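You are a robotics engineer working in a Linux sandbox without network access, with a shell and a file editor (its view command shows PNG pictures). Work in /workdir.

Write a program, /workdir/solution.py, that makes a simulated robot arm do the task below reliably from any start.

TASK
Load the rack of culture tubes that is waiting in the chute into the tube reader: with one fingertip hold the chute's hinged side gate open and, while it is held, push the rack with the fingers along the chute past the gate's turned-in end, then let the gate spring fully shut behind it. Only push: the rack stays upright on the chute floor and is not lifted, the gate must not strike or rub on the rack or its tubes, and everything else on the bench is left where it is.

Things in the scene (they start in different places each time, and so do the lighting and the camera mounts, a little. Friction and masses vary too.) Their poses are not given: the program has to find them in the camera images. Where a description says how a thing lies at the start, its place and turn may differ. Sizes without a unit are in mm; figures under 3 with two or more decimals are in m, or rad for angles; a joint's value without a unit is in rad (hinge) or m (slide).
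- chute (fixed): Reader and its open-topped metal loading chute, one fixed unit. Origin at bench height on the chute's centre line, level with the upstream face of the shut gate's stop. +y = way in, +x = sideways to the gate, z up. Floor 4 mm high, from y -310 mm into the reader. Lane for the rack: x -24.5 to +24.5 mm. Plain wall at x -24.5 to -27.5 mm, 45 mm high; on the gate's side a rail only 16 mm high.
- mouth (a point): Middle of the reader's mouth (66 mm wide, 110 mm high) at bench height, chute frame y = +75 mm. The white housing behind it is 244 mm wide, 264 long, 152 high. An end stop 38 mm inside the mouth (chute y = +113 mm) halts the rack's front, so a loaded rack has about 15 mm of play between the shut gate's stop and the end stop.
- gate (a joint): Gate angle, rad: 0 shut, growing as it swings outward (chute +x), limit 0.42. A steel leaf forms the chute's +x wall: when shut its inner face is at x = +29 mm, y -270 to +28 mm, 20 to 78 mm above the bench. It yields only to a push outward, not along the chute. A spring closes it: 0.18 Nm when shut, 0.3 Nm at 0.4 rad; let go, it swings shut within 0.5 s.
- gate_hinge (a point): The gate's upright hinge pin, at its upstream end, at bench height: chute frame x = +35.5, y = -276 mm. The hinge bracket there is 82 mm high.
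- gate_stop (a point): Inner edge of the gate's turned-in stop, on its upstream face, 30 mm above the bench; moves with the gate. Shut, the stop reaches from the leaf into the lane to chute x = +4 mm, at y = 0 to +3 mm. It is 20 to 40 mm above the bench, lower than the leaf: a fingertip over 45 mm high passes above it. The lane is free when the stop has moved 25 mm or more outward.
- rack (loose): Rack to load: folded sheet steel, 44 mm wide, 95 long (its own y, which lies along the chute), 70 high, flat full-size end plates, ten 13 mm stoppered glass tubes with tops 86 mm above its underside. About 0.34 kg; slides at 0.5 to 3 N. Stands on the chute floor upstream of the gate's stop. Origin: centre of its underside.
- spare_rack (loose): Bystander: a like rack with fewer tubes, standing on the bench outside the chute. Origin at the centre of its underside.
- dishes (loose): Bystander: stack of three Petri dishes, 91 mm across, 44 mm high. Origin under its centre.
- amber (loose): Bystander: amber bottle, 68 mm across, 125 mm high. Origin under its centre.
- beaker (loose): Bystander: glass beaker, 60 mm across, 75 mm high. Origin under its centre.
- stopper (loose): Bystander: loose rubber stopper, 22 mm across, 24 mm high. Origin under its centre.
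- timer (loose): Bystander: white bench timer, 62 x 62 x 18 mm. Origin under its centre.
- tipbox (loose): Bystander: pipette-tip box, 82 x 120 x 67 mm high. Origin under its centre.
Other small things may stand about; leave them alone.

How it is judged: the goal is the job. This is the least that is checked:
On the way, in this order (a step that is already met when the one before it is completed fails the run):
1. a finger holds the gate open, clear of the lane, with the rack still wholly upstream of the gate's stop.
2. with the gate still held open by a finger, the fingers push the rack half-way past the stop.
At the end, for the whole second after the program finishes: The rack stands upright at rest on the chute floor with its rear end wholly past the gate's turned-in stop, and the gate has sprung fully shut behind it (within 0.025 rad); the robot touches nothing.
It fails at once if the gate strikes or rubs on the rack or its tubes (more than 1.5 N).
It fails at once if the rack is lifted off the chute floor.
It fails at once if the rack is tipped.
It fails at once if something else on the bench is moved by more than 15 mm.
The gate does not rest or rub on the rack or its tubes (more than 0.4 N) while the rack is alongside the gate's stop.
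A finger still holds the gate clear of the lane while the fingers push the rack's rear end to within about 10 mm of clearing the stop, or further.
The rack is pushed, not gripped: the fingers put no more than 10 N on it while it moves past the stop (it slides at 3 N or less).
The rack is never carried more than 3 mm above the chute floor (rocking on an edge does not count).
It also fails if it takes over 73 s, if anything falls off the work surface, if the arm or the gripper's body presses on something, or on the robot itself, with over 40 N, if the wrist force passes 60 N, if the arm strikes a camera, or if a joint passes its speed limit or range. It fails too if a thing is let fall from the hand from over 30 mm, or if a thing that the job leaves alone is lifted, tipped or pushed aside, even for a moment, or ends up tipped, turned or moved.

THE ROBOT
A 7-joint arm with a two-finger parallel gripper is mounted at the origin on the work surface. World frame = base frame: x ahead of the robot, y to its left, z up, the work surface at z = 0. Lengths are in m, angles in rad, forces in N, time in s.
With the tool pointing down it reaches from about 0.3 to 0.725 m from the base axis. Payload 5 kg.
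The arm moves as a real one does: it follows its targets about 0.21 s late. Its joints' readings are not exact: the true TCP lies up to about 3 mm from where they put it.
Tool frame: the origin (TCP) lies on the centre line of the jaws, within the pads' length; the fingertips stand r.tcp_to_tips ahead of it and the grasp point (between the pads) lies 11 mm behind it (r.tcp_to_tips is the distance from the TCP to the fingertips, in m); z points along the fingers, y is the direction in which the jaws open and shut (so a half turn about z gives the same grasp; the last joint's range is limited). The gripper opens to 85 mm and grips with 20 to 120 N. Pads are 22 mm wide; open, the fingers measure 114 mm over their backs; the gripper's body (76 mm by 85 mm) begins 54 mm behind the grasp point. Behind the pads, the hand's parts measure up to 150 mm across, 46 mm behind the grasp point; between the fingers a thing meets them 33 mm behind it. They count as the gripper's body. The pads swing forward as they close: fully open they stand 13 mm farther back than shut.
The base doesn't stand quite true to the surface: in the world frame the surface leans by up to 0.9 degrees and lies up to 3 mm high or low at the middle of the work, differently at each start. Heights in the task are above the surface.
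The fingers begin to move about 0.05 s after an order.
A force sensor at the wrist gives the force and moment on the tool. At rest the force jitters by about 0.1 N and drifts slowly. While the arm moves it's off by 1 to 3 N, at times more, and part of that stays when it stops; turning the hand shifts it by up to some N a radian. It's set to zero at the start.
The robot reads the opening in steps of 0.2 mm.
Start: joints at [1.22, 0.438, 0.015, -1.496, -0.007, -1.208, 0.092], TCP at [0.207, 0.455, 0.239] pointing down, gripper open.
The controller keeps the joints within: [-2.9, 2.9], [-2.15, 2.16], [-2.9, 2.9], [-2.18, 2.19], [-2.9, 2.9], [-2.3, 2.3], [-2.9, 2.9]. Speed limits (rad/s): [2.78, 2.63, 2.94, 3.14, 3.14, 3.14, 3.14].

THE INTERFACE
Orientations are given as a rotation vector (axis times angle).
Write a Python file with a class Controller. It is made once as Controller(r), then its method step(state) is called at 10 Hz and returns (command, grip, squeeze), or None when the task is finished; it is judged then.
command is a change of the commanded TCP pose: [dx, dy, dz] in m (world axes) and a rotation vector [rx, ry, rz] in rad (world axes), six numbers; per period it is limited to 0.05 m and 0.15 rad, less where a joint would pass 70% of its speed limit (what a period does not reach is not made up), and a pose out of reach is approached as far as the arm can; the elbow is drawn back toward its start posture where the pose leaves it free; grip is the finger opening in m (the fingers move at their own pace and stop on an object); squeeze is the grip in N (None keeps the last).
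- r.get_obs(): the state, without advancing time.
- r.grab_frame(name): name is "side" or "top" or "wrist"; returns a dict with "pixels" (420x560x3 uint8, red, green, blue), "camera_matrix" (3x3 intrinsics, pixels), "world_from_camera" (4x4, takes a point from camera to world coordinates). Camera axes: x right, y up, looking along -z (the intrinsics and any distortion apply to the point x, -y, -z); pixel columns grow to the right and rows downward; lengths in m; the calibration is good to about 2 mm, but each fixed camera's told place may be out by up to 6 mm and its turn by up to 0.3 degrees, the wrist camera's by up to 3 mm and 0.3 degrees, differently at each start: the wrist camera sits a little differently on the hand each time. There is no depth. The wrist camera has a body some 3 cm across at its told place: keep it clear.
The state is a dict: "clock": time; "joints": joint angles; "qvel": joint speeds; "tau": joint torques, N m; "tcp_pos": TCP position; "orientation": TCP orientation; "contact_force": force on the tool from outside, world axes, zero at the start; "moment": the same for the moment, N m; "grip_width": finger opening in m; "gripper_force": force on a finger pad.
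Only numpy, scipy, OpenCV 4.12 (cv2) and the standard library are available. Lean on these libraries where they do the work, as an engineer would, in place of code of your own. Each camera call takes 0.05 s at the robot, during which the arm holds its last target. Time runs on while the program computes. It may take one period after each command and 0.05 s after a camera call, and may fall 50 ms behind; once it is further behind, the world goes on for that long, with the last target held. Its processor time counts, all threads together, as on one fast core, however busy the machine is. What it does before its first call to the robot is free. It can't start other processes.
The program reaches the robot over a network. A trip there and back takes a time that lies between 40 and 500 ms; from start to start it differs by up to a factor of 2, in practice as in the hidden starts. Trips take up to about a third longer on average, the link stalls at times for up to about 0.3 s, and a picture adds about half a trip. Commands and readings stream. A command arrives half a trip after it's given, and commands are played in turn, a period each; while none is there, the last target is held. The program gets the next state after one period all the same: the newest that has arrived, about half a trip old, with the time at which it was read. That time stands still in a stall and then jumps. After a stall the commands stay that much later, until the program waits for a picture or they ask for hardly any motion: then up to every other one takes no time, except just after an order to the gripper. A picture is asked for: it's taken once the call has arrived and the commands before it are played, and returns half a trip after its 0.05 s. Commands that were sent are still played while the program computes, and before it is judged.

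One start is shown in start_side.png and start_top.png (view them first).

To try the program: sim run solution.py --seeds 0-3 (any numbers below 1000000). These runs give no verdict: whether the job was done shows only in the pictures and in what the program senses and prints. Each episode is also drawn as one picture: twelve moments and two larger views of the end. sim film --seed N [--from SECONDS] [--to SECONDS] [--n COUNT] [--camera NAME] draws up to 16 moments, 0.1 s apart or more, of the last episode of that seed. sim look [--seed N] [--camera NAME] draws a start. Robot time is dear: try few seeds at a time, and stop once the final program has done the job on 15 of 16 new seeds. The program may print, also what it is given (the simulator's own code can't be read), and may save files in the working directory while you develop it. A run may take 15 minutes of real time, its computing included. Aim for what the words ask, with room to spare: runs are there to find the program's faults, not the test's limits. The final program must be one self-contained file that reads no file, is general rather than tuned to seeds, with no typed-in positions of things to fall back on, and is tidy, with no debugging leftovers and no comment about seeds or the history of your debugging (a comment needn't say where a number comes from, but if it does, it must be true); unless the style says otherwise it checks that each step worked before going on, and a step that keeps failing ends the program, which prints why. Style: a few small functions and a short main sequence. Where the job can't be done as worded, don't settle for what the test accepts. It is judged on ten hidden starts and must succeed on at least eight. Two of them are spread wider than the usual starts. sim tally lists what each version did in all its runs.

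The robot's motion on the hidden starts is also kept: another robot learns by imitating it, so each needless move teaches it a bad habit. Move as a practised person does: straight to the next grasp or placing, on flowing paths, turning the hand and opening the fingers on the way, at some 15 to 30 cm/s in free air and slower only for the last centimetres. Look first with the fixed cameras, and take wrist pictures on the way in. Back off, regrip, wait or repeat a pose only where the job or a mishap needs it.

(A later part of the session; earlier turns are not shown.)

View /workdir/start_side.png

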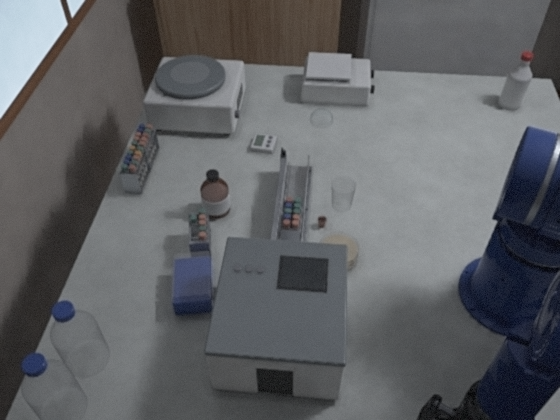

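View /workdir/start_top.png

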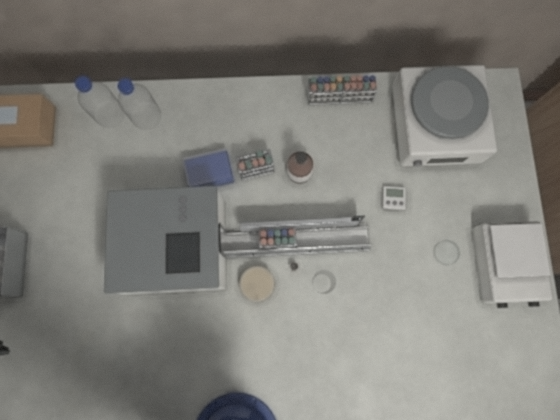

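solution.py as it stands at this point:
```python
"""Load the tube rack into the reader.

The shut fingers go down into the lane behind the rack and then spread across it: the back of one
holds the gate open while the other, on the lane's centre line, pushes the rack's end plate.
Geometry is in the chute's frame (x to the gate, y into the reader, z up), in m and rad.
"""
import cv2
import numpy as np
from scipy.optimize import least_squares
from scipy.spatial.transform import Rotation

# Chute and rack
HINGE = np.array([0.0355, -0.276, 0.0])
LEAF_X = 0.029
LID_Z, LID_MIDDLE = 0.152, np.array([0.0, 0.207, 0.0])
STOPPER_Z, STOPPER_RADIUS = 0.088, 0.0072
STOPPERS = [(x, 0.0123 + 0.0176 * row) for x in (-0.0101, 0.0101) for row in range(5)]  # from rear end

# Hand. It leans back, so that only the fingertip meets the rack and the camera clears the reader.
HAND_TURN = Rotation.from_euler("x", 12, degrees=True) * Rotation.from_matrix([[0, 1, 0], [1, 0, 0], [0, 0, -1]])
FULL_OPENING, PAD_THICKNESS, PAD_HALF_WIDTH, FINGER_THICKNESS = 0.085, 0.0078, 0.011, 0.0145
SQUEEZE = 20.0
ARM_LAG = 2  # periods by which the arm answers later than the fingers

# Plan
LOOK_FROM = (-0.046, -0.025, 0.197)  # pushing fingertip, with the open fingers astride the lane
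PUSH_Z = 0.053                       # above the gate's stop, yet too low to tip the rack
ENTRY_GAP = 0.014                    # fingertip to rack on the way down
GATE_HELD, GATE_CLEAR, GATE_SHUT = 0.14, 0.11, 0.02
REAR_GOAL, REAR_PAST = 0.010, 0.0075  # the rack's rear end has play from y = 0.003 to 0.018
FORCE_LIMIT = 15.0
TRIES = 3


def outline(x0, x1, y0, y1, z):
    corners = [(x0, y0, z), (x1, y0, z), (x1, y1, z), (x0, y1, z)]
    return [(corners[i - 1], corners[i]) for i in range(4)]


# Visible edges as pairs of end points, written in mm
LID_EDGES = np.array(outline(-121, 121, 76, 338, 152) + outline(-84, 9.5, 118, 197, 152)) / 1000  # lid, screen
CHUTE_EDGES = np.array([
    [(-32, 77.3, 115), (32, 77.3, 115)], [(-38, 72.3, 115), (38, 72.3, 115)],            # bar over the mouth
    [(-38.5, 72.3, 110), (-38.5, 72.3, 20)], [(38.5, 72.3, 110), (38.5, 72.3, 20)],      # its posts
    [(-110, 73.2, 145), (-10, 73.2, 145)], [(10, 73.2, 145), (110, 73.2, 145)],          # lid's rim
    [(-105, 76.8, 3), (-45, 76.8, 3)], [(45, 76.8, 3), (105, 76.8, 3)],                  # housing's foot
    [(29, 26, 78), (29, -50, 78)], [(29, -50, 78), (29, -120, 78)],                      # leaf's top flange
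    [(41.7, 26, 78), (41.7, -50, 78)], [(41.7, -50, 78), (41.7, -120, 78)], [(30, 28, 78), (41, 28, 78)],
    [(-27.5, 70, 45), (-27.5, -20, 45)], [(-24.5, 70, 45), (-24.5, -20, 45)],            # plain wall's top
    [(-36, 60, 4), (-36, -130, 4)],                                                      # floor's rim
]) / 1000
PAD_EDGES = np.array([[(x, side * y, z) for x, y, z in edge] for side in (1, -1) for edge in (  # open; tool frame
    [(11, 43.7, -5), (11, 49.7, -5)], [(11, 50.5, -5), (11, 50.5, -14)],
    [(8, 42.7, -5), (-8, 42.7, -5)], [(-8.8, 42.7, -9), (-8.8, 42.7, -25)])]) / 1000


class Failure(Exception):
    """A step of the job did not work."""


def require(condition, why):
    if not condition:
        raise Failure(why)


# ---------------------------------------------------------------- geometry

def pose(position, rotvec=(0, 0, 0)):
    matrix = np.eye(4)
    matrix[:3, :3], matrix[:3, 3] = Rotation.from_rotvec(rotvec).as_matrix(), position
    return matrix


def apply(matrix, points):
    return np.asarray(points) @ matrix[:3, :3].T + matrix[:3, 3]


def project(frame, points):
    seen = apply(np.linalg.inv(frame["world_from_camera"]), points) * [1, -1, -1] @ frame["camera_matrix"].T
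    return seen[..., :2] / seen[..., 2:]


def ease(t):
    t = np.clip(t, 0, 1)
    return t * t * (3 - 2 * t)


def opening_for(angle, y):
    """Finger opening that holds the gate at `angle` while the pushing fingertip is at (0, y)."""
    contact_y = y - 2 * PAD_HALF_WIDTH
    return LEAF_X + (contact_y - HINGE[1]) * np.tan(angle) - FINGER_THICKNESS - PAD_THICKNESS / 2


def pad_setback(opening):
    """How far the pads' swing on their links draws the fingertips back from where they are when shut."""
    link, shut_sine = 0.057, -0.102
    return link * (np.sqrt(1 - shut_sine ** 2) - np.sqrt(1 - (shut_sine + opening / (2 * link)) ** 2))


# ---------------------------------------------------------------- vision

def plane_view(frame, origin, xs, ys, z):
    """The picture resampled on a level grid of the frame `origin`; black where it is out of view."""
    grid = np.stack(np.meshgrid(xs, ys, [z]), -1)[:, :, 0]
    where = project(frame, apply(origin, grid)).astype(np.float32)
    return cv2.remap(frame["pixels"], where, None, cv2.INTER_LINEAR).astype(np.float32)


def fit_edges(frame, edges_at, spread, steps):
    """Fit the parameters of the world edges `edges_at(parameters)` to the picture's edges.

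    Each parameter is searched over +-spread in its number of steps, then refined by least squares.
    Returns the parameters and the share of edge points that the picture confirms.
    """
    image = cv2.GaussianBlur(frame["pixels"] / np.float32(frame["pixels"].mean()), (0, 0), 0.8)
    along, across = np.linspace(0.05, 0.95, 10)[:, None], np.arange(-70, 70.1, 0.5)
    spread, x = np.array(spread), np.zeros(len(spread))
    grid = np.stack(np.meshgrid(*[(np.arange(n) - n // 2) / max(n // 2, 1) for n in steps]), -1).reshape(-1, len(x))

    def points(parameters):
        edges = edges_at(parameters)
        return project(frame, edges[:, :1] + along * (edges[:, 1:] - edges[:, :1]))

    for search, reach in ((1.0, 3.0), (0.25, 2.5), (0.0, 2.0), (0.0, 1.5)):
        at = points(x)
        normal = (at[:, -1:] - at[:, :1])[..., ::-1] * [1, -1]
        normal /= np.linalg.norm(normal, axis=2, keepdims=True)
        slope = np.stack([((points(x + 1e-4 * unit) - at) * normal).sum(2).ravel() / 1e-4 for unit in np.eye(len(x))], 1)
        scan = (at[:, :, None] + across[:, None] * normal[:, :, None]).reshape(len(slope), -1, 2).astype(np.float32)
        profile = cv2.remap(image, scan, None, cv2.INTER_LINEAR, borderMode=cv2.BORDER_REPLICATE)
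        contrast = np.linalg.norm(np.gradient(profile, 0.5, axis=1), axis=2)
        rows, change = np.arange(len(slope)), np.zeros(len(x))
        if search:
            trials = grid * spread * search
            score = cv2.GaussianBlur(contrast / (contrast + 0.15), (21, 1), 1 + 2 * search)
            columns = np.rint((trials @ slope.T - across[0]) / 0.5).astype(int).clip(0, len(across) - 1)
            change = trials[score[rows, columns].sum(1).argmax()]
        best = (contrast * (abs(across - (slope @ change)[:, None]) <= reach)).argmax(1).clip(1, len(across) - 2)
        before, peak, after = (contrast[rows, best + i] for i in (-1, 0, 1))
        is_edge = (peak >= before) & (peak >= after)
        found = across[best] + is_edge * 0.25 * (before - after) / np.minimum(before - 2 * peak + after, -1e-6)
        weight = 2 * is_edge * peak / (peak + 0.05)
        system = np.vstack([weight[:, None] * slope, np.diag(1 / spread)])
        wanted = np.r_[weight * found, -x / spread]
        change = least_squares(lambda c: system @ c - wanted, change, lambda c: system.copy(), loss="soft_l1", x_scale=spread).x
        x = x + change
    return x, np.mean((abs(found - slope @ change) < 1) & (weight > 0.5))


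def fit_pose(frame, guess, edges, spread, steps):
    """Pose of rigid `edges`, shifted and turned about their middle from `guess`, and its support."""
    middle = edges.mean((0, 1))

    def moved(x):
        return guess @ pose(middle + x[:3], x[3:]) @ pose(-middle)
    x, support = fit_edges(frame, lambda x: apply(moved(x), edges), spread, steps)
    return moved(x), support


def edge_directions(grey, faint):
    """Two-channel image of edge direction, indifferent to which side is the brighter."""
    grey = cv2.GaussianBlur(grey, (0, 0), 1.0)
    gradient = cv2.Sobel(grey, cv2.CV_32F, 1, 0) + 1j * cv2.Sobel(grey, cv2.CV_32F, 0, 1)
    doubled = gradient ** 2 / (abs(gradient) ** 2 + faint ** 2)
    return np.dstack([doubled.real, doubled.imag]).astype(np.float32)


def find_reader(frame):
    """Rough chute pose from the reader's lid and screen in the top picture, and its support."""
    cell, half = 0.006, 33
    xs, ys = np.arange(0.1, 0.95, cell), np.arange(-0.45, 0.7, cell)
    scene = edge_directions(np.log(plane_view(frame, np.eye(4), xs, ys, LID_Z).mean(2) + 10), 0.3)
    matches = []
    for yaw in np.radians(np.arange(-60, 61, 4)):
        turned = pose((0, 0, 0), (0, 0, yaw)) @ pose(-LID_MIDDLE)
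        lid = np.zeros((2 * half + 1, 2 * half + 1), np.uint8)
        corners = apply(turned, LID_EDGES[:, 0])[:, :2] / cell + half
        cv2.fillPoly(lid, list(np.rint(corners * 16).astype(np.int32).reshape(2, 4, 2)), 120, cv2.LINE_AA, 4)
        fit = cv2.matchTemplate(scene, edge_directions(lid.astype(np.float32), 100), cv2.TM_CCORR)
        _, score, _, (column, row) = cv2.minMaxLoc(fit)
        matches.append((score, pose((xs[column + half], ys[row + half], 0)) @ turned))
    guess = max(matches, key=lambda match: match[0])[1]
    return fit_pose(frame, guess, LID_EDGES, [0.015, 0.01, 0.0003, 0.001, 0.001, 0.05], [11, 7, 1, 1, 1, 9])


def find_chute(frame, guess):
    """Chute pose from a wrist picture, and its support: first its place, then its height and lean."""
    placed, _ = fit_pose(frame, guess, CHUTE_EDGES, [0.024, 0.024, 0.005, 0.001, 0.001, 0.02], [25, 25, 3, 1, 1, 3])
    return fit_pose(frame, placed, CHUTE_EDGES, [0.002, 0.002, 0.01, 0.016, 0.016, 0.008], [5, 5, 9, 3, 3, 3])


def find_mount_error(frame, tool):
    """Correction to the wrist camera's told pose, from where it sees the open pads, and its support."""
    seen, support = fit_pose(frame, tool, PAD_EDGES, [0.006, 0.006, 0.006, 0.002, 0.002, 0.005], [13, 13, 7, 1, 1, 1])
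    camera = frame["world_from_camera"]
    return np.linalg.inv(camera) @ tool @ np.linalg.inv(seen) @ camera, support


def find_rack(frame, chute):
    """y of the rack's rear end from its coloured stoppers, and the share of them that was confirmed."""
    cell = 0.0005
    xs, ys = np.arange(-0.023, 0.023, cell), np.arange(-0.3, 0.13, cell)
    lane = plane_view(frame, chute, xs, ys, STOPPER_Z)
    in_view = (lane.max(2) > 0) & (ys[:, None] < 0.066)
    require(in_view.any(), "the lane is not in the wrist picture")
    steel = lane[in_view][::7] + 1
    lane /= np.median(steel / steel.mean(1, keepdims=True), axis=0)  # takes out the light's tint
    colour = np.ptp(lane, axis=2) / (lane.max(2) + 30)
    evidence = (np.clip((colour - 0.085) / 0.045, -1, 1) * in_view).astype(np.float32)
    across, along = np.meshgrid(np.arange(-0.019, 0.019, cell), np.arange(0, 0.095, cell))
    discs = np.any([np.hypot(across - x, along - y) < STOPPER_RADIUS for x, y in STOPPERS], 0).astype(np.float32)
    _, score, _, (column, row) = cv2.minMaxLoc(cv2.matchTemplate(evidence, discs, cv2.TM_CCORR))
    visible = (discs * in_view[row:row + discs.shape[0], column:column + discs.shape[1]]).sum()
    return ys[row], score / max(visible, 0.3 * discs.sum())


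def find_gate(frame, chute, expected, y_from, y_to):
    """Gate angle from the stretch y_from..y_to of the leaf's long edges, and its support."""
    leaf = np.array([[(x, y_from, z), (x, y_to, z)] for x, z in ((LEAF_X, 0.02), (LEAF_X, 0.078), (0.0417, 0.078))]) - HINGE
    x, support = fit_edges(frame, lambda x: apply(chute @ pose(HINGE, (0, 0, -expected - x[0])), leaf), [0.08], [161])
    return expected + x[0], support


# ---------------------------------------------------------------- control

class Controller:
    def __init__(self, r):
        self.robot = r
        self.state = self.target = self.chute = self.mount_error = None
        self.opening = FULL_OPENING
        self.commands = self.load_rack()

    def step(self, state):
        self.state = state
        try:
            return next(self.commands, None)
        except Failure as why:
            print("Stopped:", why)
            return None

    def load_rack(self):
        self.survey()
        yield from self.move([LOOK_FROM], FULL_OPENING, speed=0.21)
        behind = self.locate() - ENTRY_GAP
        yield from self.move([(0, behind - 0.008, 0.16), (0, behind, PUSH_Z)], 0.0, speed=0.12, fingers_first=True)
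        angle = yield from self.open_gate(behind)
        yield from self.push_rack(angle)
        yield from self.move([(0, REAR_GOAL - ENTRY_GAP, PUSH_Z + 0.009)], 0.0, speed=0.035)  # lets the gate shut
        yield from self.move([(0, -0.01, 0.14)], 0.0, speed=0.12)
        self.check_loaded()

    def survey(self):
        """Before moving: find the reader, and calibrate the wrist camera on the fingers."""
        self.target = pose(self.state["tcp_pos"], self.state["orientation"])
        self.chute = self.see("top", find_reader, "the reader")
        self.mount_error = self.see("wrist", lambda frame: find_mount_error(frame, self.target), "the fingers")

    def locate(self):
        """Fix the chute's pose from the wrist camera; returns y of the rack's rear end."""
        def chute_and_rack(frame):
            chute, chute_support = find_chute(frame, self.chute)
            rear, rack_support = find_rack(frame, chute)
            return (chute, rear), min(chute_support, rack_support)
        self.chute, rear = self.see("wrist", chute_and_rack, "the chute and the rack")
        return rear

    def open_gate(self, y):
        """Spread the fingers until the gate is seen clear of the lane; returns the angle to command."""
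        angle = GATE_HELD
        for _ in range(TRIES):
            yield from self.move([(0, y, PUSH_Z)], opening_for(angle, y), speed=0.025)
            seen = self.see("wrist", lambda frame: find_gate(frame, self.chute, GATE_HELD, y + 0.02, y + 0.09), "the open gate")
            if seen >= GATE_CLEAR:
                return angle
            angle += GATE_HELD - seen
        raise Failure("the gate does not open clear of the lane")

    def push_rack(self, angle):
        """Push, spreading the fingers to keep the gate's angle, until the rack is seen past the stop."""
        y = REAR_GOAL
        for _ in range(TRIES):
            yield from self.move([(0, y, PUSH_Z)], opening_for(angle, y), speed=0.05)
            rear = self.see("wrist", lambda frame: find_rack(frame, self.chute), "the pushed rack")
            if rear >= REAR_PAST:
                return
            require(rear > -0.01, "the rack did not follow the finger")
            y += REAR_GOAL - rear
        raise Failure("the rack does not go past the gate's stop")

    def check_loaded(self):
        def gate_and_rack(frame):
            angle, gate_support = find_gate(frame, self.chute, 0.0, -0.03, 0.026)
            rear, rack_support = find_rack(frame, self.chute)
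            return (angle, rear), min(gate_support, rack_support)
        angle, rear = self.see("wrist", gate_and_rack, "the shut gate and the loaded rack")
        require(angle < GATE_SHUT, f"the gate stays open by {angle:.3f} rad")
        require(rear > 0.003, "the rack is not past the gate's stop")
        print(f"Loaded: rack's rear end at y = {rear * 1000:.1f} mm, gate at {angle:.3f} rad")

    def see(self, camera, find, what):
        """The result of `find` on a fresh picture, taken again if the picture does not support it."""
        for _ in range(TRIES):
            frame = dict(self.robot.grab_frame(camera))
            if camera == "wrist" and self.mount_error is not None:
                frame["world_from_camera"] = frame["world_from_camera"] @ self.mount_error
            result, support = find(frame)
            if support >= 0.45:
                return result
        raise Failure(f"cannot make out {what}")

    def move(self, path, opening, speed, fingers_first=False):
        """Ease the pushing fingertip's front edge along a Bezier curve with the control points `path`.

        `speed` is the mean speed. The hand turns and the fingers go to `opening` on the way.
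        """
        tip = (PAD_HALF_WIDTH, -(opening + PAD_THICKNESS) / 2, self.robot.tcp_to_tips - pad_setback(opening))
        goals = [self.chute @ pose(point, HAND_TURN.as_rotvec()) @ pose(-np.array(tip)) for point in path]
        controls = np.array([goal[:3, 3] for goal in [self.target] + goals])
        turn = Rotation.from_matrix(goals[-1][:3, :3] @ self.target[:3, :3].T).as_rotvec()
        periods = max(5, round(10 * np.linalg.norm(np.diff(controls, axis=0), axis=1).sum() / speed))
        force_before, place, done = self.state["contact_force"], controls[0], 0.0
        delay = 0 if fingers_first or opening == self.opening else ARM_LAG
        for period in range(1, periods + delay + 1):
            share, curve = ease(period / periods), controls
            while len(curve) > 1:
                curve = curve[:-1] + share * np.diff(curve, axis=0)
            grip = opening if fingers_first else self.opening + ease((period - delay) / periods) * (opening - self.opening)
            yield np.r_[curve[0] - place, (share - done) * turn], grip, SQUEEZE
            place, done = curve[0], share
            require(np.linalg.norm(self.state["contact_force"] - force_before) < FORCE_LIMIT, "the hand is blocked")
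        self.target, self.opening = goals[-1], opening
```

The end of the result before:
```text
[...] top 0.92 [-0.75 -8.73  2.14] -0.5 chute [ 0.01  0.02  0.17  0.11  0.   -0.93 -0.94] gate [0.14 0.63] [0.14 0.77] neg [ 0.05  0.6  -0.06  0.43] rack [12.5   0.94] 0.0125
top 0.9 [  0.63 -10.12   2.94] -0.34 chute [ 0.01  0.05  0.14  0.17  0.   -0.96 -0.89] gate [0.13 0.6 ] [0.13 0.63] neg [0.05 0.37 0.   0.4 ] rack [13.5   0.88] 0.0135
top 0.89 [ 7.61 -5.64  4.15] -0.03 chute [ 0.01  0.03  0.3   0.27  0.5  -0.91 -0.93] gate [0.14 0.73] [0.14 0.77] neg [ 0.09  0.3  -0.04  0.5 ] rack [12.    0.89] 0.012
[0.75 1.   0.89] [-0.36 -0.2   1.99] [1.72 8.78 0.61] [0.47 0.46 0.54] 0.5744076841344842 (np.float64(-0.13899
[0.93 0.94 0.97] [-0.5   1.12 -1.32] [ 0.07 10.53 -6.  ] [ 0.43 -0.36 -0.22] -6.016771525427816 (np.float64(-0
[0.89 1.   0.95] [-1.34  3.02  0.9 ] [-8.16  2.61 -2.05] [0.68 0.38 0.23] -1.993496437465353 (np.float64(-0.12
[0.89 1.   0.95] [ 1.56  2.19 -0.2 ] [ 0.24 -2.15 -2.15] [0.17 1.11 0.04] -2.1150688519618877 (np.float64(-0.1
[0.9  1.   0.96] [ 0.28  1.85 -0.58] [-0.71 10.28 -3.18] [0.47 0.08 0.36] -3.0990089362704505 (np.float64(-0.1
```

```bash
cd /workdir; python3 - <<'E'
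s=open('solution.py').read()
def rep(a,b):
    global s
    assert a in s,a
    s=s.replace(a,b)
rep('''    return fit_pose(frame, placed, CHUTE_EDGES, [0.002, 0.002, 0.01, 0.016, 0.016, 0.008], [5, 5, 9, 3, 3, 3])
''','''    chute, support = fit_pose(frame, placed, CHUTE_EDGES, [0.002, 0.002, 0.01, 0.016, 0.016, 0.008], [5, 5, 9, 3, 3, 3])
    on_bench = abs(chute[2, 3]) < 0.012
    return chute, support if on_bench else 0.0
''')
rep("support >= 0.45","support >= MIN_SUPPORT")
rep("TRIES = 3\n","MIN_SUPPORT = 0.45                   # share of a model that a picture must confirm\nTRIES = 3\n")
rep("REAR_GOAL, REAR_PAST = 0.010, 0.0075  #","REAR_GOAL, REAR_PAST = 0.01, 0.0075  #")
rep("STOPPERS = [(x, 0.0123 + 0.0176 * row) for x in (-0.0101, 0.0101) for row in range(5)]  # from rear end","STOPPERS = [(x, 0.0123 + 0.0176 * row) for x in (-0.0101, 0.0101) for row in range(5)]  # y from the rack's rear")
rep("0.0, speed=0.12, fingers_first","0.0, speed=0.15, fingers_first")
rep("0.14)], 0.0, speed=0.12)","0.14)], 0.0, speed=0.13)")
rep('''        slope = np.stack([((points(x + 1e-4 * unit) - at) * normal).sum(2).ravel() / 1e-4 for unit in np.eye(len(x))], 1)
''','''        nudged = [points(x + 1e-4 * unit) for unit in np.eye(len(x))]
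        slope = np.stack([((moved - at) * normal).sum(2).ravel() / 1e-4 for moved in nudged], 1)
''')
rep('''        change = least_squares(lambda c: system @ c - wanted, change, lambda c: system.copy(), loss="soft_l1", x_scale=spread).x
''','''        change = least_squares(lambda c: system @ c - wanted, change, lambda c: system.copy(),
                               loss="soft_l1", x_scale=spread).x
''')
rep('''    grid = np.stack(np.meshgrid(*[(np.arange(n) - n // 2) / max(n // 2, 1) for n in steps]), -1).reshape(-1, len(x))
''','''    axes = [np.linspace(-1, 1, n) if n > 1 else [0.0] for n in steps]
    grid = np.stack(np.meshgrid(*axes), -1).reshape(-1, len(x))
''')
rep('''    leaf = np.array([[(x, y_from, z), (x, y_to, z)] for x, z in ((LEAF_X, 0.02), (LEAF_X, 0.078), (0.0417, 0.078))]) - HINGE
''','''    section = ((LEAF_X, 0.02), (LEAF_X, 0.078), (0.0417, 0.078))
    leaf = np.array([[(x, y_from, z), (x, y_to, z)] for x, z in section]) - HINGE
''')
rep('''            seen = self.see("wrist", lambda frame: find_gate(frame, self.chute, GATE_HELD, y + 0.02, y + 0.09), "the open gate")
''','''            seen = self.see("wrist", lambda frame: find_gate(frame, self.chute, GATE_HELD, y + 0.02, y + 0.09),
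                            "the open gate")
''')
rep('''            grip = opening if fingers_first else self.opening + ease((period - delay) / periods) * (opening - self.opening)
            yield np.r_[curve[0] - place, (share - done) * turn], grip, SQUEEZE
''','''            grip_share = 1.0 if fingers_first else ease((period - delay) / periods)
            grip = self.opening + grip_share * (opening - self.opening)
            yield np.r_[curve[0] - place, (share - done) * turn], grip, SQUEEZE
''')
rep("The hand turns and the fingers go to `opening` on the way.","On the way the hand turns and the fingers go to `opening`, in step\n        with the arm or, with `fingers_first`, at once.")
open('solution.py','w').write(s)
E
(cat solution.py dev/wrap_tail.py; echo "FINGER_THICKNESS=0.022; PAD_HALF_WIDTH=0.017") > dev/biased.py; sim run dev/biased.py --seeds 125; awk 'length>120' solution.py
```

```text
seed 125: ran (15.57 s, 0.07 s of it while the program computed)
  peaks (forces smoothed over 0.04 s; joint_speed as a share of its limit): {'wrist_N': 3.5, 'joint_speed': 0.32}
  printed:
    0.0 the reader sup 0.84 cpu 0.24 
    0.0 the fingers sup 1.00 cpu 0.04 
    3.6 the chute and the rack sup 0.98 cpu 0.29 -0.12
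    6.2 the open gate sup 0.90 cpu 0.02 0.0673
    7.2 the open gate sup 1.00 cpu 0.03 0.1382
    10.7 the pushed rack sup 0.97 cpu 0.05 0.005
    11.7 the pushed rack sup 0.98 cpu 0.05 0.0105
    13.9 the shut gate and the loaded rack sup 0.90 cpu 0.06 0.0125
    Loaded: rack's rear end at y = 12.5 mm, gate at -0.000 rad
    /workdir/data/r_223161206.pkl
seed 125 drawn, picture: /workdir/pics/film_15_125.png
1 run
```

```bash
cd /workdir; sim run solution.py --seeds 2000-2007
```

```text
seed 2000: ran (14.4 s)
  peaks (forces smoothed over 0.04 s; joint_speed as a share of its limit): {'wrist_N': 3.99, 'joint_speed': 0.41}
  printed:
    Loaded: rack's rear end at y = 12.5 mm, gate at -0.002 rad
seed 2001: ran (14.89 s)
  peaks (forces smoothed over 0.04 s; joint_speed as a share of its limit): {'wrist_N': 4.52, 'joint_speed': 0.41}
  printed:
    Loaded: rack's rear end at y = 13.0 mm, gate at -0.001 rad
seed 2002: ran (13.97 s)
  peaks (forces smoothed over 0.04 s; joint_speed as a share of its limit): {'wrist_N': 3.87, 'joint_speed': 0.34}
  printed:
    Loaded: rack's rear end at y = 12.0 mm, gate at 0.000 rad
seed 2003: ran (13.74 s)
  peaks (forces smoothed over 0.04 s; joint_speed as a share of its limit): {'wrist_N': 4.39, 'joint_speed': 0.43}
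  printed:
    Loaded: rack's rear end at y = 13.0 mm, gate at -0.000 rad
seed 2004: ran (14.81 s)
  peaks (forces smoothed over 0.04 s; joint_speed as a share of its limit): {'wrist_N': 3.97, 'joint_speed': 0.38}
  printed:
    Loaded: rack's rear end at y = 12.0 mm, gate at 0.000 rad
seed 2005: ran (13.75 s)
  peaks (forces smoothed over 0.04 s; joint_speed as a share of its limit): {'wrist_N': 3.6, 'joint_speed': 0.41}
  printed:
    Loaded: rack's rear end at y = 13.0 mm, gate at -0.001 rad
seed 2006: ran (12.83 s, 0.05 s of it while the program computed)
  peaks (forces smoothed over 0.04 s; joint_speed as a share of its limit): {'wrist_N': 2.98, 'joint_speed': 0.38}
  printed:
    Loaded: rack's rear end at y = 12.0 mm, gate at 0.001 rad
seed 2007: ran (13.12 s)
  peaks (forces smoothed over 0.04 s; joint_speed as a share of its limit): {'wrist_N': 3.83, 'joint_speed': 0.44}
  printed:
    Loaded: rack's rear end at y = 12.5 mm, gate at -0.001 rad
seed 2000 drawn, picture: /workdir/pics/film_23_2000.png
seed 2001 drawn, picture: /workdir/pics/film_23_2001.png
seed 2002 drawn, picture: /workdir/pics/film_23_2002.png
seed 2003 drawn, picture: /workdir/pics/film_23_2003.png
seed 2004 drawn, picture: /workdir/pics/film_23_2004.png
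seed 2005 drawn, picture: /workdir/pics/film_23_2005.png
seed 2006 drawn, picture: /workdir/pics/film_23_2006.png
seed 2007 drawn, picture: /workdir/pics/film_23_2007.png
8 run
```

```bash
cd /workdir; sim film --seed 2001 --from 5.5 --to 13 --n 16 --camera wrist; sim film --seed 2003 --from 5 --to 12.5 --n 12 --camera side
```

```text
picture: /workdir/pics/part_0_2001.png
picture: /workdir/pics/part_1_2003.png
```

View /workdir/pics/part_0_2001.png

View /workdir/pics/part_1_2003.png

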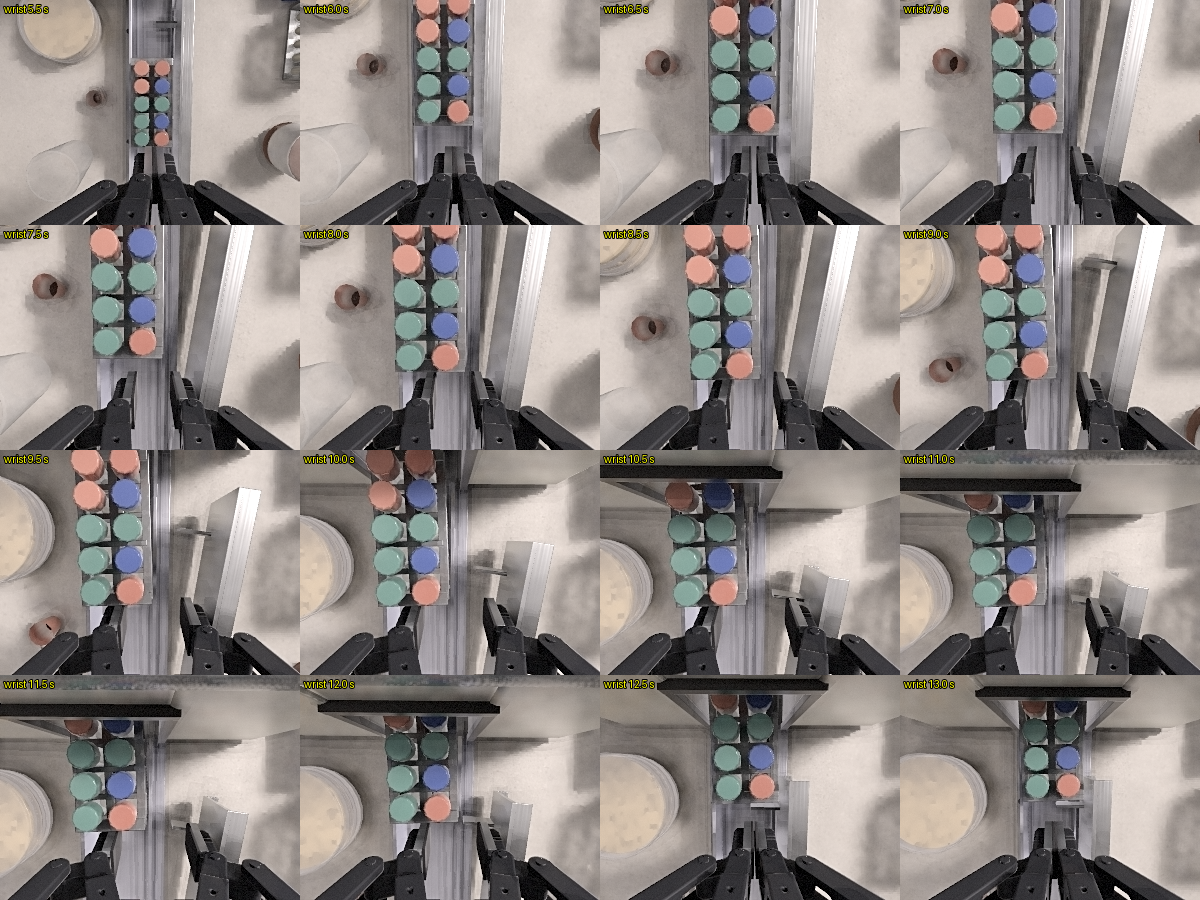

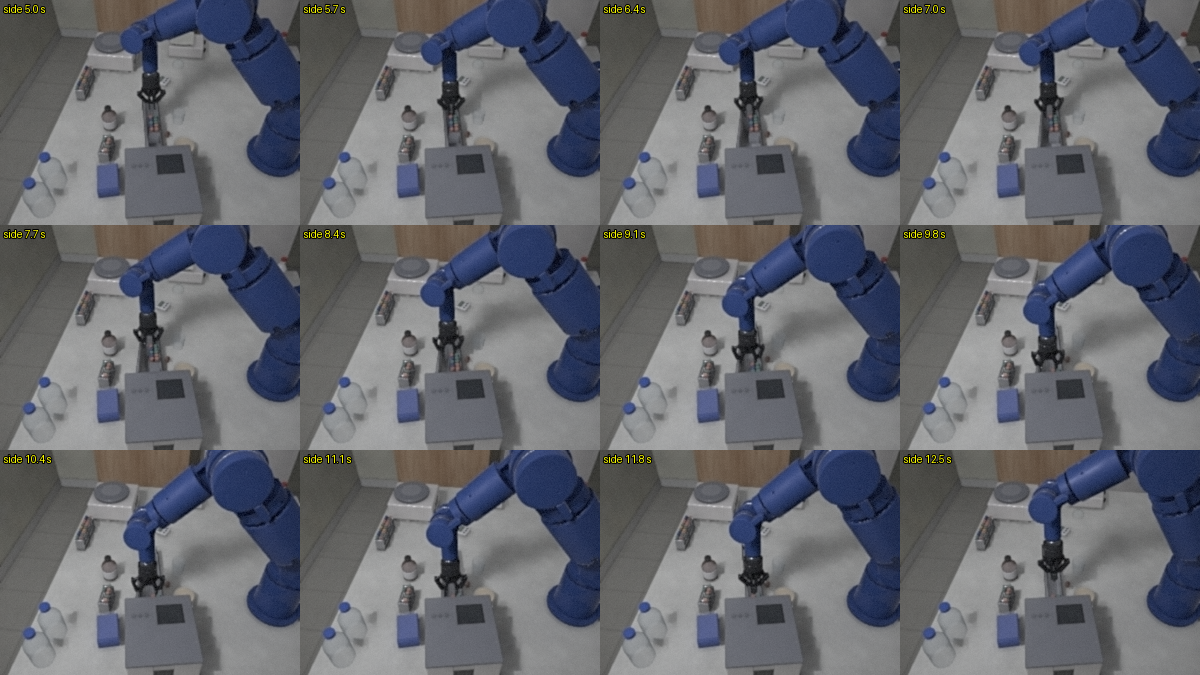

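```bash
cd /workdir; sim run solution.py --seeds 2008-2015 | grep -v drawn; sim tally; python3 - <<'E'
import cv2,glob,numpy as np
fs=sorted(glob.glob('pics/film_*_20[01][0-9].png'),key=lambda s:s[-8:])
ims=[cv2.resize(cv2.imread(f)[675:],None,fx=.42,fy=.42,interpolation=cv2.INTER_AREA) for f in fs]
cv2.imwrite('pics/a.png',np.vstack([np.hstack(ims[i:i+4]) for i in range(0,16,4)]))
E
cat solution.py
```

View /workdir/pics/a.png

```text
seed 2008: ran (14.72 s)
  peaks (forces smoothed over 0.04 s; joint_speed as a share of its limit): {'wrist_N': 3.63, 'joint_speed': 0.37}
  printed:
    Loaded: rack's rear end at y = 13.0 mm, gate at -0.001 rad
seed 2009: ran (13.7 s)
  peaks (forces smoothed over 0.04 s; joint_speed as a share of its limit): {'wrist_N': 4.59, 'joint_speed': 0.38}
  printed:
    Loaded: rack's rear end at y = 12.0 mm, gate at -0.001 rad
seed 2010: ran (14.78 s)
  peaks (forces smoothed over 0.04 s; joint_speed as a share of its limit): {'wrist_N': 3.62, 'joint_speed': 0.33}
  printed:
    Loaded: rack's rear end at y = 13.0 mm, gate at -0.001 rad
seed 2011: ran (13.97 s)
  peaks (forces smoothed over 0.04 s; joint_speed as a share of its limit): {'wrist_N': 3.86, 'joint_speed': 0.36}
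  printed:
    Loaded: rack's rear end at y = 12.5 mm, gate at -0.002 rad
seed 2012: ran (13.33 s)
  peaks (forces smoothed over 0.04 s; joint_speed as a share of its limit): {'wrist_N': 3.6, 'joint_speed': 0.43}
  printed:
    Loaded: rack's rear end at y = 12.5 mm, gate at -0.000 rad
seed 2013: ran (13.37 s)
  peaks (forces smoothed over 0.04 s; joint_speed as a share of its limit): {'wrist_N': 3.75, 'joint_speed': 0.4}
  printed:
    Loaded: rack's rear end at y = 12.5 mm, gate at -0.001 rad
seed 2014: ran (13.44 s)
  peaks (forces smoothed over 0.04 s; joint_speed as a share of its limit): {'wrist_N': 2.76, 'joint_speed': 0.39}
  printed:
    Loaded: rack's rear end at y = 12.5 mm, gate at -0.001 rad
seed 2015: ran (14.38 s)
  peaks (forces smoothed over 0.04 s; joint_speed as a share of its limit): {'wrist_N': 4.11, 'joint_speed': 0.43}
  printed:
    Loaded: rack's rear end at y = 13.0 mm, gate at -0.000 rad
8 run
version 1, dev/probe0.py: 1 runs, on seeds 0; peak wrist force 0 N, highest fall 0 mm, largest shift of a thing to be left alone 0 mm
version 2, dev/probe1.py: 1 runs, on seeds 0; peak wrist force 1 N, highest fall 0 mm, largest shift of a thing to be left alone 0 mm
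version 3, dev/probe2.py: 5 runs, on seeds 1-4,8; peak wrist force 1 N, highest fall 0 mm, largest shift of a thing to be left alone 0 mm
version 4, dev/try.py: 1 runs, on seeds 0; peak wrist force 4 N, highest fall 0 mm, largest shift of a thing to be left alone 0 mm
version 5, dev/try.py: 6 runs, on seeds 4-9; peak wrist force 4 N, highest fall 0 mm, largest shift of a thing to be left alone 0 mm
version 6, dev/biased.py: 1 runs, on seeds 125; peak wrist force 4 N, highest fall 0 mm, largest shift of a thing to be left alone 0 mm
version 7, solution.py as it stands: 16 runs, on seeds 2000-2015; peak wrist force 5 N, highest fall 0 mm, largest shift of a thing to be left alone 0 mm
"""Load the tube rack into the reader.

The shut fingers go down into the lane behind the rack and then spread across it: the back of one
holds the gate open while the other, on the lane's centre line, pushes the rack's end plate.
Geometry is in the chute's frame (x to the gate, y into the reader, z up), in m and rad.
"""
import cv2
import numpy as np
from scipy.optimize import least_squares
from scipy.spatial.transform import Rotation

# Chute and rack
HINGE = np.array([0.0355, -0.276, 0.0])
LEAF_X = 0.029
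LID_Z, LID_MIDDLE = 0.152, np.array([0.0, 0.207, 0.0])
STOPPER_Z, STOPPER_RADIUS = 0.088, 0.0072
STOPPERS = [(x, 0.0123 + 0.0176 * row) for x in (-0.0101, 0.0101) for row in range(5)]  # y from the rack's rear

# Hand. It leans back, so that only the fingertip meets the rack and the camera clears the reader.
HAND_TURN = Rotation.from_euler("x", 12, degrees=True) * Rotation.from_matrix([[0, 1, 0], [1, 0, 0], [0, 0, -1]])
FULL_OPENING, PAD_THICKNESS, PAD_HALF_WIDTH, FINGER_THICKNESS = 0.085, 0.0078, 0.011, 0.0145
SQUEEZE = 20.0
ARM_LAG = 2  # periods by which the arm answers later than the fingers

# Plan
LOOK_FROM = (-0.046, -0.025, 0.197)  # pushing fingertip, with the open fingers astride the lane
PUSH_Z = 0.053                       # above the gate's stop, yet too low to tip the rack
ENTRY_GAP = 0.014                    # fingertip to rack on the way down
GATE_HELD, GATE_CLEAR, GATE_SHUT = 0.14, 0.11, 0.02
REAR_GOAL, REAR_PAST = 0.01, 0.0075  # the rack's rear end has play from y = 0.003 to 0.018
FORCE_LIMIT = 15.0
MIN_SUPPORT = 0.45                   # share of a model that a picture must confirm
TRIES = 3


def outline(x0, x1, y0, y1, z):
    corners = [(x0, y0, z), (x1, y0, z), (x1, y1, z), (x0, y1, z)]
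    return [(corners[i - 1], corners[i]) for i in range(4)]


# Visible edges as pairs of end points, written in mm
LID_EDGES = np.array(outline(-121, 121, 76, 338, 152) + outline(-84, 9.5, 118, 197, 152)) / 1000  # lid, screen
CHUTE_EDGES = np.array([
    [(-32, 77.3, 115), (32, 77.3, 115)], [(-38, 72.3, 115), (38, 72.3, 115)],            # bar over the mouth
    [(-38.5, 72.3, 110), (-38.5, 72.3, 20)], [(38.5, 72.3, 110), (38.5, 72.3, 20)],      # its posts
    [(-110, 73.2, 145), (-10, 73.2, 145)], [(10, 73.2, 145), (110, 73.2, 145)],          # lid's rim
    [(-105, 76.8, 3), (-45, 76.8, 3)], [(45, 76.8, 3), (105, 76.8, 3)],                  # housing's foot
    [(29, 26, 78), (29, -50, 78)], [(29, -50, 78), (29, -120, 78)],                      # leaf's top flange
    [(41.7, 26, 78), (41.7, -50, 78)], [(41.7, -50, 78), (41.7, -120, 78)], [(30, 28, 78), (41, 28, 78)],
    [(-27.5, 70, 45), (-27.5, -20, 45)], [(-24.5, 70, 45), (-24.5, -20, 45)],            # plain wall's top
    [(-36, 60, 4), (-36, -130, 4)],                                                      # floor's rim
]) / 1000
PAD_EDGES = np.array([[(x, side * y, z) for x, y, z in edge] for side in (1, -1) for edge in (  # open; tool frame
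    [(11, 43.7, -5), (11, 49.7, -5)], [(11, 50.5, -5), (11, 50.5, -14)],
    [(8, 42.7, -5), (-8, 42.7, -5)], [(-8.8, 42.7, -9), (-8.8, 42.7, -25)])]) / 1000


class Failure(Exception):
    """A step of the job did not work."""


def require(condition, why):
    if not condition:
        raise Failure(why)


# ---------------------------------------------------------------- geometry

def pose(position, rotvec=(0, 0, 0)):
    matrix = np.eye(4)
    matrix[:3, :3], matrix[:3, 3] = Rotation.from_rotvec(rotvec).as_matrix(), position
    return matrix


def apply(matrix, points):
    return np.asarray(points) @ matrix[:3, :3].T + matrix[:3, 3]


def project(frame, points):
    seen = apply(np.linalg.inv(frame["world_from_camera"]), points) * [1, -1, -1] @ frame["camera_matrix"].T
    return seen[..., :2] / seen[..., 2:]


def ease(t):
    t = np.clip(t, 0, 1)
    return t * t * (3 - 2 * t)


def opening_for(angle, y):
    """Finger opening that holds the gate at `angle` while the pushing fingertip is at (0, y)."""
    contact_y = y - 2 * PAD_HALF_WIDTH
    return LEAF_X + (contact_y - HINGE[1]) * np.tan(angle) - FINGER_THICKNESS - PAD_THICKNESS / 2


def pad_setback(opening):
    """How far the pads' swing on their links draws the fingertips back from where they are when shut."""
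    link, shut_sine = 0.057, -0.102
    return link * (np.sqrt(1 - shut_sine ** 2) - np.sqrt(1 - (shut_sine + opening / (2 * link)) ** 2))


# ---------------------------------------------------------------- vision

def plane_view(frame, origin, xs, ys, z):
    """The picture resampled on a level grid of the frame `origin`; black where it is out of view."""
    grid = np.stack(np.meshgrid(xs, ys, [z]), -1)[:, :, 0]
    where = project(frame, apply(origin, grid)).astype(np.float32)
    return cv2.remap(frame["pixels"], where, None, cv2.INTER_LINEAR).astype(np.float32)


def fit_edges(frame, edges_at, spread, steps):
    """Fit the parameters of the world edges `edges_at(parameters)` to the picture's edges.

    Each parameter is searched over +-spread in its number of steps, then refined by least squares.
    Returns the parameters and the share of edge points that the picture confirms.
    """
    image = cv2.GaussianBlur(frame["pixels"] / np.float32(frame["pixels"].mean()), (0, 0), 0.8)
    along, across = np.linspace(0.05, 0.95, 10)[:, None], np.arange(-70, 70.1, 0.5)
    spread, x = np.array(spread), np.zeros(len(spread))
    axes = [np.linspace(-1, 1, n) if n > 1 else [0.0] for n in steps]
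    grid = np.stack(np.meshgrid(*axes), -1).reshape(-1, len(x))

    def points(parameters):
        edges = edges_at(parameters)
        return project(frame, edges[:, :1] + along * (edges[:, 1:] - edges[:, :1]))

    for search, reach in ((1.0, 3.0), (0.25, 2.5), (0.0, 2.0), (0.0, 1.5)):
        at = points(x)
        normal = (at[:, -1:] - at[:, :1])[..., ::-1] * [1, -1]
        normal /= np.linalg.norm(normal, axis=2, keepdims=True)
        nudged = [points(x + 1e-4 * unit) for unit in np.eye(len(x))]
        slope = np.stack([((moved - at) * normal).sum(2).ravel() / 1e-4 for moved in nudged], 1)
        scan = (at[:, :, None] + across[:, None] * normal[:, :, None]).reshape(len(slope), -1, 2).astype(np.float32)
        profile = cv2.remap(image, scan, None, cv2.INTER_LINEAR, borderMode=cv2.BORDER_REPLICATE)
        contrast = np.linalg.norm(np.gradient(profile, 0.5, axis=1), axis=2)
        rows, change = np.arange(len(slope)), np.zeros(len(x))
        if search:
            trials = grid * spread * search
            score = cv2.GaussianBlur(contrast / (contrast + 0.15), (21, 1), 1 + 2 * search)
            columns = np.rint((trials @ slope.T - across[0]) / 0.5).astype(int).clip(0, len(across) - 1)
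            change = trials[score[rows, columns].sum(1).argmax()]
        best = (contrast * (abs(across - (slope @ change)[:, None]) <= reach)).argmax(1).clip(1, len(across) - 2)
        before, peak, after = (contrast[rows, best + i] for i in (-1, 0, 1))
        is_edge = (peak >= before) & (peak >= after)
        found = across[best] + is_edge * 0.25 * (before - after) / np.minimum(before - 2 * peak + after, -1e-6)
        weight = 2 * is_edge * peak / (peak + 0.05)
        system = np.vstack([weight[:, None] * slope, np.diag(1 / spread)])
        wanted = np.r_[weight * found, -x / spread]
        change = least_squares(lambda c: system @ c - wanted, change, lambda c: system.copy(),
                               loss="soft_l1", x_scale=spread).x
        x = x + change
    return x, np.mean((abs(found - slope @ change) < 1) & (weight > 0.5))


def fit_pose(frame, guess, edges, spread, steps):
    """Pose of rigid `edges`, shifted and turned about their middle from `guess`, and its support."""
    middle = edges.mean((0, 1))

    def moved(x):
        return guess @ pose(middle + x[:3], x[3:]) @ pose(-middle)
    x, support = fit_edges(frame, lambda x: apply(moved(x), edges), spread, steps)
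    return moved(x), support


def edge_directions(grey, faint):
    """Two-channel image of edge direction, indifferent to which side is the brighter."""
    grey = cv2.GaussianBlur(grey, (0, 0), 1.0)
    gradient = cv2.Sobel(grey, cv2.CV_32F, 1, 0) + 1j * cv2.Sobel(grey, cv2.CV_32F, 0, 1)
    doubled = gradient ** 2 / (abs(gradient) ** 2 + faint ** 2)
    return np.dstack([doubled.real, doubled.imag]).astype(np.float32)


def find_reader(frame):
    """Rough chute pose from the reader's lid and screen in the top picture, and its support."""
    cell, half = 0.006, 33
    xs, ys = np.arange(0.1, 0.95, cell), np.arange(-0.45, 0.7, cell)
    scene = edge_directions(np.log(plane_view(frame, np.eye(4), xs, ys, LID_Z).mean(2) + 10), 0.3)
    matches = []
    for yaw in np.radians(np.arange(-60, 61, 4)):
        turned = pose((0, 0, 0), (0, 0, yaw)) @ pose(-LID_MIDDLE)
        lid = np.zeros((2 * half + 1, 2 * half + 1), np.uint8)
        corners = apply(turned, LID_EDGES[:, 0])[:, :2] / cell + half
        cv2.fillPoly(lid, list(np.rint(corners * 16).astype(np.int32).reshape(2, 4, 2)), 120, cv2.LINE_AA, 4)
        fit = cv2.matchTemplate(scene, edge_directions(lid.astype(np.float32), 100), cv2.TM_CCORR)
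        _, score, _, (column, row) = cv2.minMaxLoc(fit)
        matches.append((score, pose((xs[column + half], ys[row + half], 0)) @ turned))
    guess = max(matches, key=lambda match: match[0])[1]
    return fit_pose(frame, guess, LID_EDGES, [0.015, 0.01, 0.0003, 0.001, 0.001, 0.05], [11, 7, 1, 1, 1, 9])


def find_chute(frame, guess):
    """Chute pose from a wrist picture, and its support: first its place, then its height and lean."""
    placed, _ = fit_pose(frame, guess, CHUTE_EDGES, [0.024, 0.024, 0.005, 0.001, 0.001, 0.02], [25, 25, 3, 1, 1, 3])
    chute, support = fit_pose(frame, placed, CHUTE_EDGES, [0.002, 0.002, 0.01, 0.016, 0.016, 0.008], [5, 5, 9, 3, 3, 3])
    on_bench = abs(chute[2, 3]) < 0.012
    return chute, support if on_bench else 0.0


def find_mount_error(frame, tool):
    """Correction to the wrist camera's told pose, from where it sees the open pads, and its support."""
    seen, support = fit_pose(frame, tool, PAD_EDGES, [0.006, 0.006, 0.006, 0.002, 0.002, 0.005], [13, 13, 7, 1, 1, 1])
    camera = frame["world_from_camera"]
    return np.linalg.inv(camera) @ tool @ np.linalg.inv(seen) @ camera, support


def find_rack(frame, chute):
    """y of the rack's rear end from its coloured stoppers, and the share of them that was confirmed."""
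    cell = 0.0005
    xs, ys = np.arange(-0.023, 0.023, cell), np.arange(-0.3, 0.13, cell)
    lane = plane_view(frame, chute, xs, ys, STOPPER_Z)
    in_view = (lane.max(2) > 0) & (ys[:, None] < 0.066)
    require(in_view.any(), "the lane is not in the wrist picture")
    steel = lane[in_view][::7] + 1
    lane /= np.median(steel / steel.mean(1, keepdims=True), axis=0)  # takes out the light's tint
    colour = np.ptp(lane, axis=2) / (lane.max(2) + 30)
    evidence = (np.clip((colour - 0.085) / 0.045, -1, 1) * in_view).astype(np.float32)
    across, along = np.meshgrid(np.arange(-0.019, 0.019, cell), np.arange(0, 0.095, cell))
    discs = np.any([np.hypot(across - x, along - y) < STOPPER_RADIUS for x, y in STOPPERS], 0).astype(np.float32)
    _, score, _, (column, row) = cv2.minMaxLoc(cv2.matchTemplate(evidence, discs, cv2.TM_CCORR))
    visible = (discs * in_view[row:row + discs.shape[0], column:column + discs.shape[1]]).sum()
    return ys[row], score / max(visible, 0.3 * discs.sum())


def find_gate(frame, chute, expected, y_from, y_to):
    """Gate angle from the stretch y_from..y_to of the leaf's long edges, and its support."""
    section = ((LEAF_X, 0.02), (LEAF_X, 0.078), (0.0417, 0.078))
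    leaf = np.array([[(x, y_from, z), (x, y_to, z)] for x, z in section]) - HINGE
    x, support = fit_edges(frame, lambda x: apply(chute @ pose(HINGE, (0, 0, -expected - x[0])), leaf), [0.08], [161])
    return expected + x[0], support


# ---------------------------------------------------------------- control

class Controller:
    def __init__(self, r):
        self.robot = r
        self.state = self.target = self.chute = self.mount_error = None
        self.opening = FULL_OPENING
        self.commands = self.load_rack()

    def step(self, state):
        self.state = state
        try:
            return next(self.commands, None)
        except Failure as why:
            print("Stopped:", why)
            return None

    def load_rack(self):
        self.survey()
        yield from self.move([LOOK_FROM], FULL_OPENING, speed=0.21)
        behind = self.locate() - ENTRY_GAP
        yield from self.move([(0, behind - 0.008, 0.16), (0, behind, PUSH_Z)], 0.0, speed=0.15, fingers_first=True)
        angle = yield from self.open_gate(behind)
        yield from self.push_rack(angle)
        yield from self.move([(0, REAR_GOAL - ENTRY_GAP, PUSH_Z + 0.009)], 0.0, speed=0.035)  # lets the gate shut
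        yield from self.move([(0, -0.01, 0.14)], 0.0, speed=0.13)
        self.check_loaded()

    def survey(self):
        """Before moving: find the reader, and calibrate the wrist camera on the fingers."""
        self.target = pose(self.state["tcp_pos"], self.state["orientation"])
        self.chute = self.see("top", find_reader, "the reader")
        self.mount_error = self.see("wrist", lambda frame: find_mount_error(frame, self.target), "the fingers")

    def locate(self):
        """Fix the chute's pose from the wrist camera; returns y of the rack's rear end."""
        def chute_and_rack(frame):
            chute, chute_support = find_chute(frame, self.chute)
            rear, rack_support = find_rack(frame, chute)
            return (chute, rear), min(chute_support, rack_support)
        self.chute, rear = self.see("wrist", chute_and_rack, "the chute and the rack")
        return rear

    def open_gate(self, y):
        """Spread the fingers until the gate is seen clear of the lane; returns the angle to command."""
        angle = GATE_HELD
        for _ in range(TRIES):
            yield from self.move([(0, y, PUSH_Z)], opening_for(angle, y), speed=0.025)
            seen = self.see("wrist", lambda frame: find_gate(frame, self.chute, GATE_HELD, y + 0.02, y + 0.09),
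                            "the open gate")
            if seen >= GATE_CLEAR:
                return angle
            angle += GATE_HELD - seen
        raise Failure("the gate does not open clear of the lane")

    def push_rack(self, angle):
        """Push, spreading the fingers to keep the gate's angle, until the rack is seen past the stop."""
        y = REAR_GOAL
        for _ in range(TRIES):
            yield from self.move([(0, y, PUSH_Z)], opening_for(angle, y), speed=0.05)
            rear = self.see("wrist", lambda frame: find_rack(frame, self.chute), "the pushed rack")
            if rear >= REAR_PAST:
                return
            require(rear > -0.01, "the rack did not follow the finger")
            y += REAR_GOAL - rear
        raise Failure("the rack does not go past the gate's stop")

    def check_loaded(self):
        def gate_and_rack(frame):
            angle, gate_support = find_gate(frame, self.chute, 0.0, -0.03, 0.026)
            rear, rack_support = find_rack(frame, self.chute)
            return (angle, rear), min(gate_support, rack_support)
        angle, rear = self.see("wrist", gate_and_rack, "the shut gate and the loaded rack")
        require(angle < GATE_SHUT, f"the gate stays open by {angle:.3f} rad")
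        require(rear > 0.003, "the rack is not past the gate's stop")
        print(f"Loaded: rack's rear end at y = {rear * 1000:.1f} mm, gate at {angle:.3f} rad")

    def see(self, camera, find, what):
        """The result of `find` on a fresh picture, taken again if the picture does not support it."""
        for _ in range(TRIES):
            frame = dict(self.robot.grab_frame(camera))
            if camera == "wrist" and self.mount_error is not None:
                frame["world_from_camera"] = frame["world_from_camera"] @ self.mount_error
            result, support = find(frame)
            if support >= MIN_SUPPORT:
                return result
        raise Failure(f"cannot make out {what}")

    def move(self, path, opening, speed, fingers_first=False):
        """Ease the pushing fingertip's front edge along a Bezier curve with the control points `path`.

        `speed` is the mean speed. On the way the hand turns and the fingers go to `opening`, in step
        with the arm or, with `fingers_first`, at once.
        """
        tip = (PAD_HALF_WIDTH, -(opening + PAD_THICKNESS) / 2, self.robot.tcp_to_tips - pad_setback(opening))
        goals = [self.chute @ pose(point, HAND_TURN.as_rotvec()) @ pose(-np.array(tip)) for point in path]
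        controls = np.array([goal[:3, 3] for goal in [self.target] + goals])
        turn = Rotation.from_matrix(goals[-1][:3, :3] @ self.target[:3, :3].T).as_rotvec()
        periods = max(5, round(10 * np.linalg.norm(np.diff(controls, axis=0), axis=1).sum() / speed))
        force_before, place, done = self.state["contact_force"], controls[0], 0.0
        delay = 0 if fingers_first or opening == self.opening else ARM_LAG
        for period in range(1, periods + delay + 1):
            share, curve = ease(period / periods), controls
            while len(curve) > 1:
                curve = curve[:-1] + share * np.diff(curve, axis=0)
            grip_share = 1.0 if fingers_first else ease((period - delay) / periods)
            grip = self.opening + grip_share * (opening - self.opening)
            yield np.r_[curve[0] - place, (share - done) * turn], grip, SQUEEZE
            place, done = curve[0], share
            require(np.linalg.norm(self.state["contact_force"] - force_before) < FORCE_LIMIT, "the hand is blocked")
        self.target, self.opening = goals[-1], opening
```

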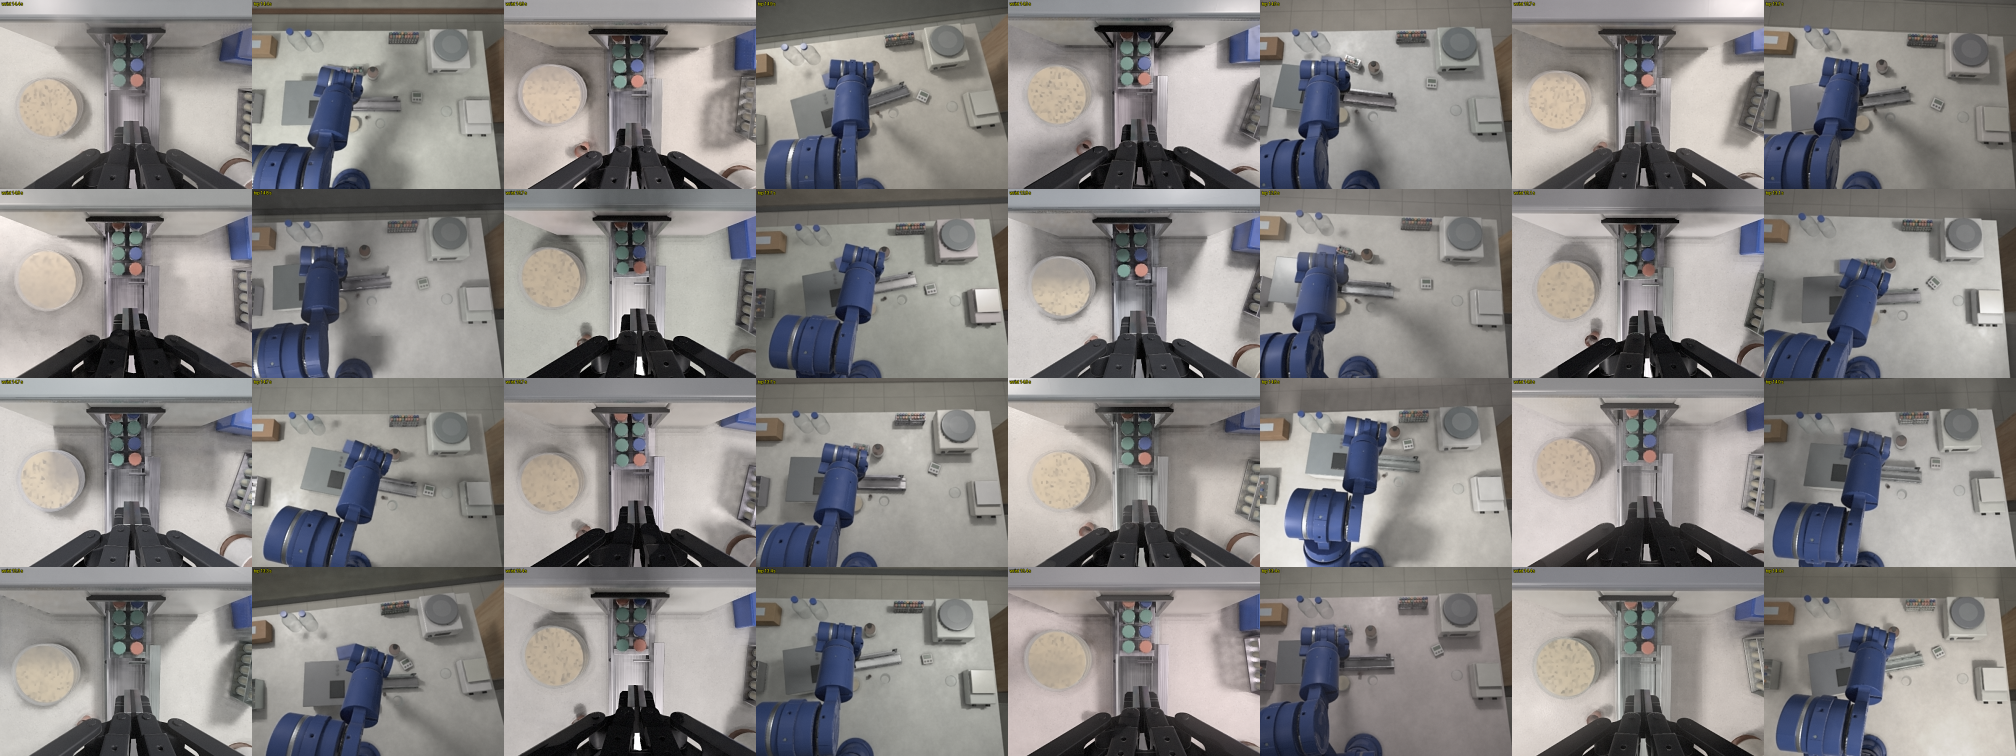

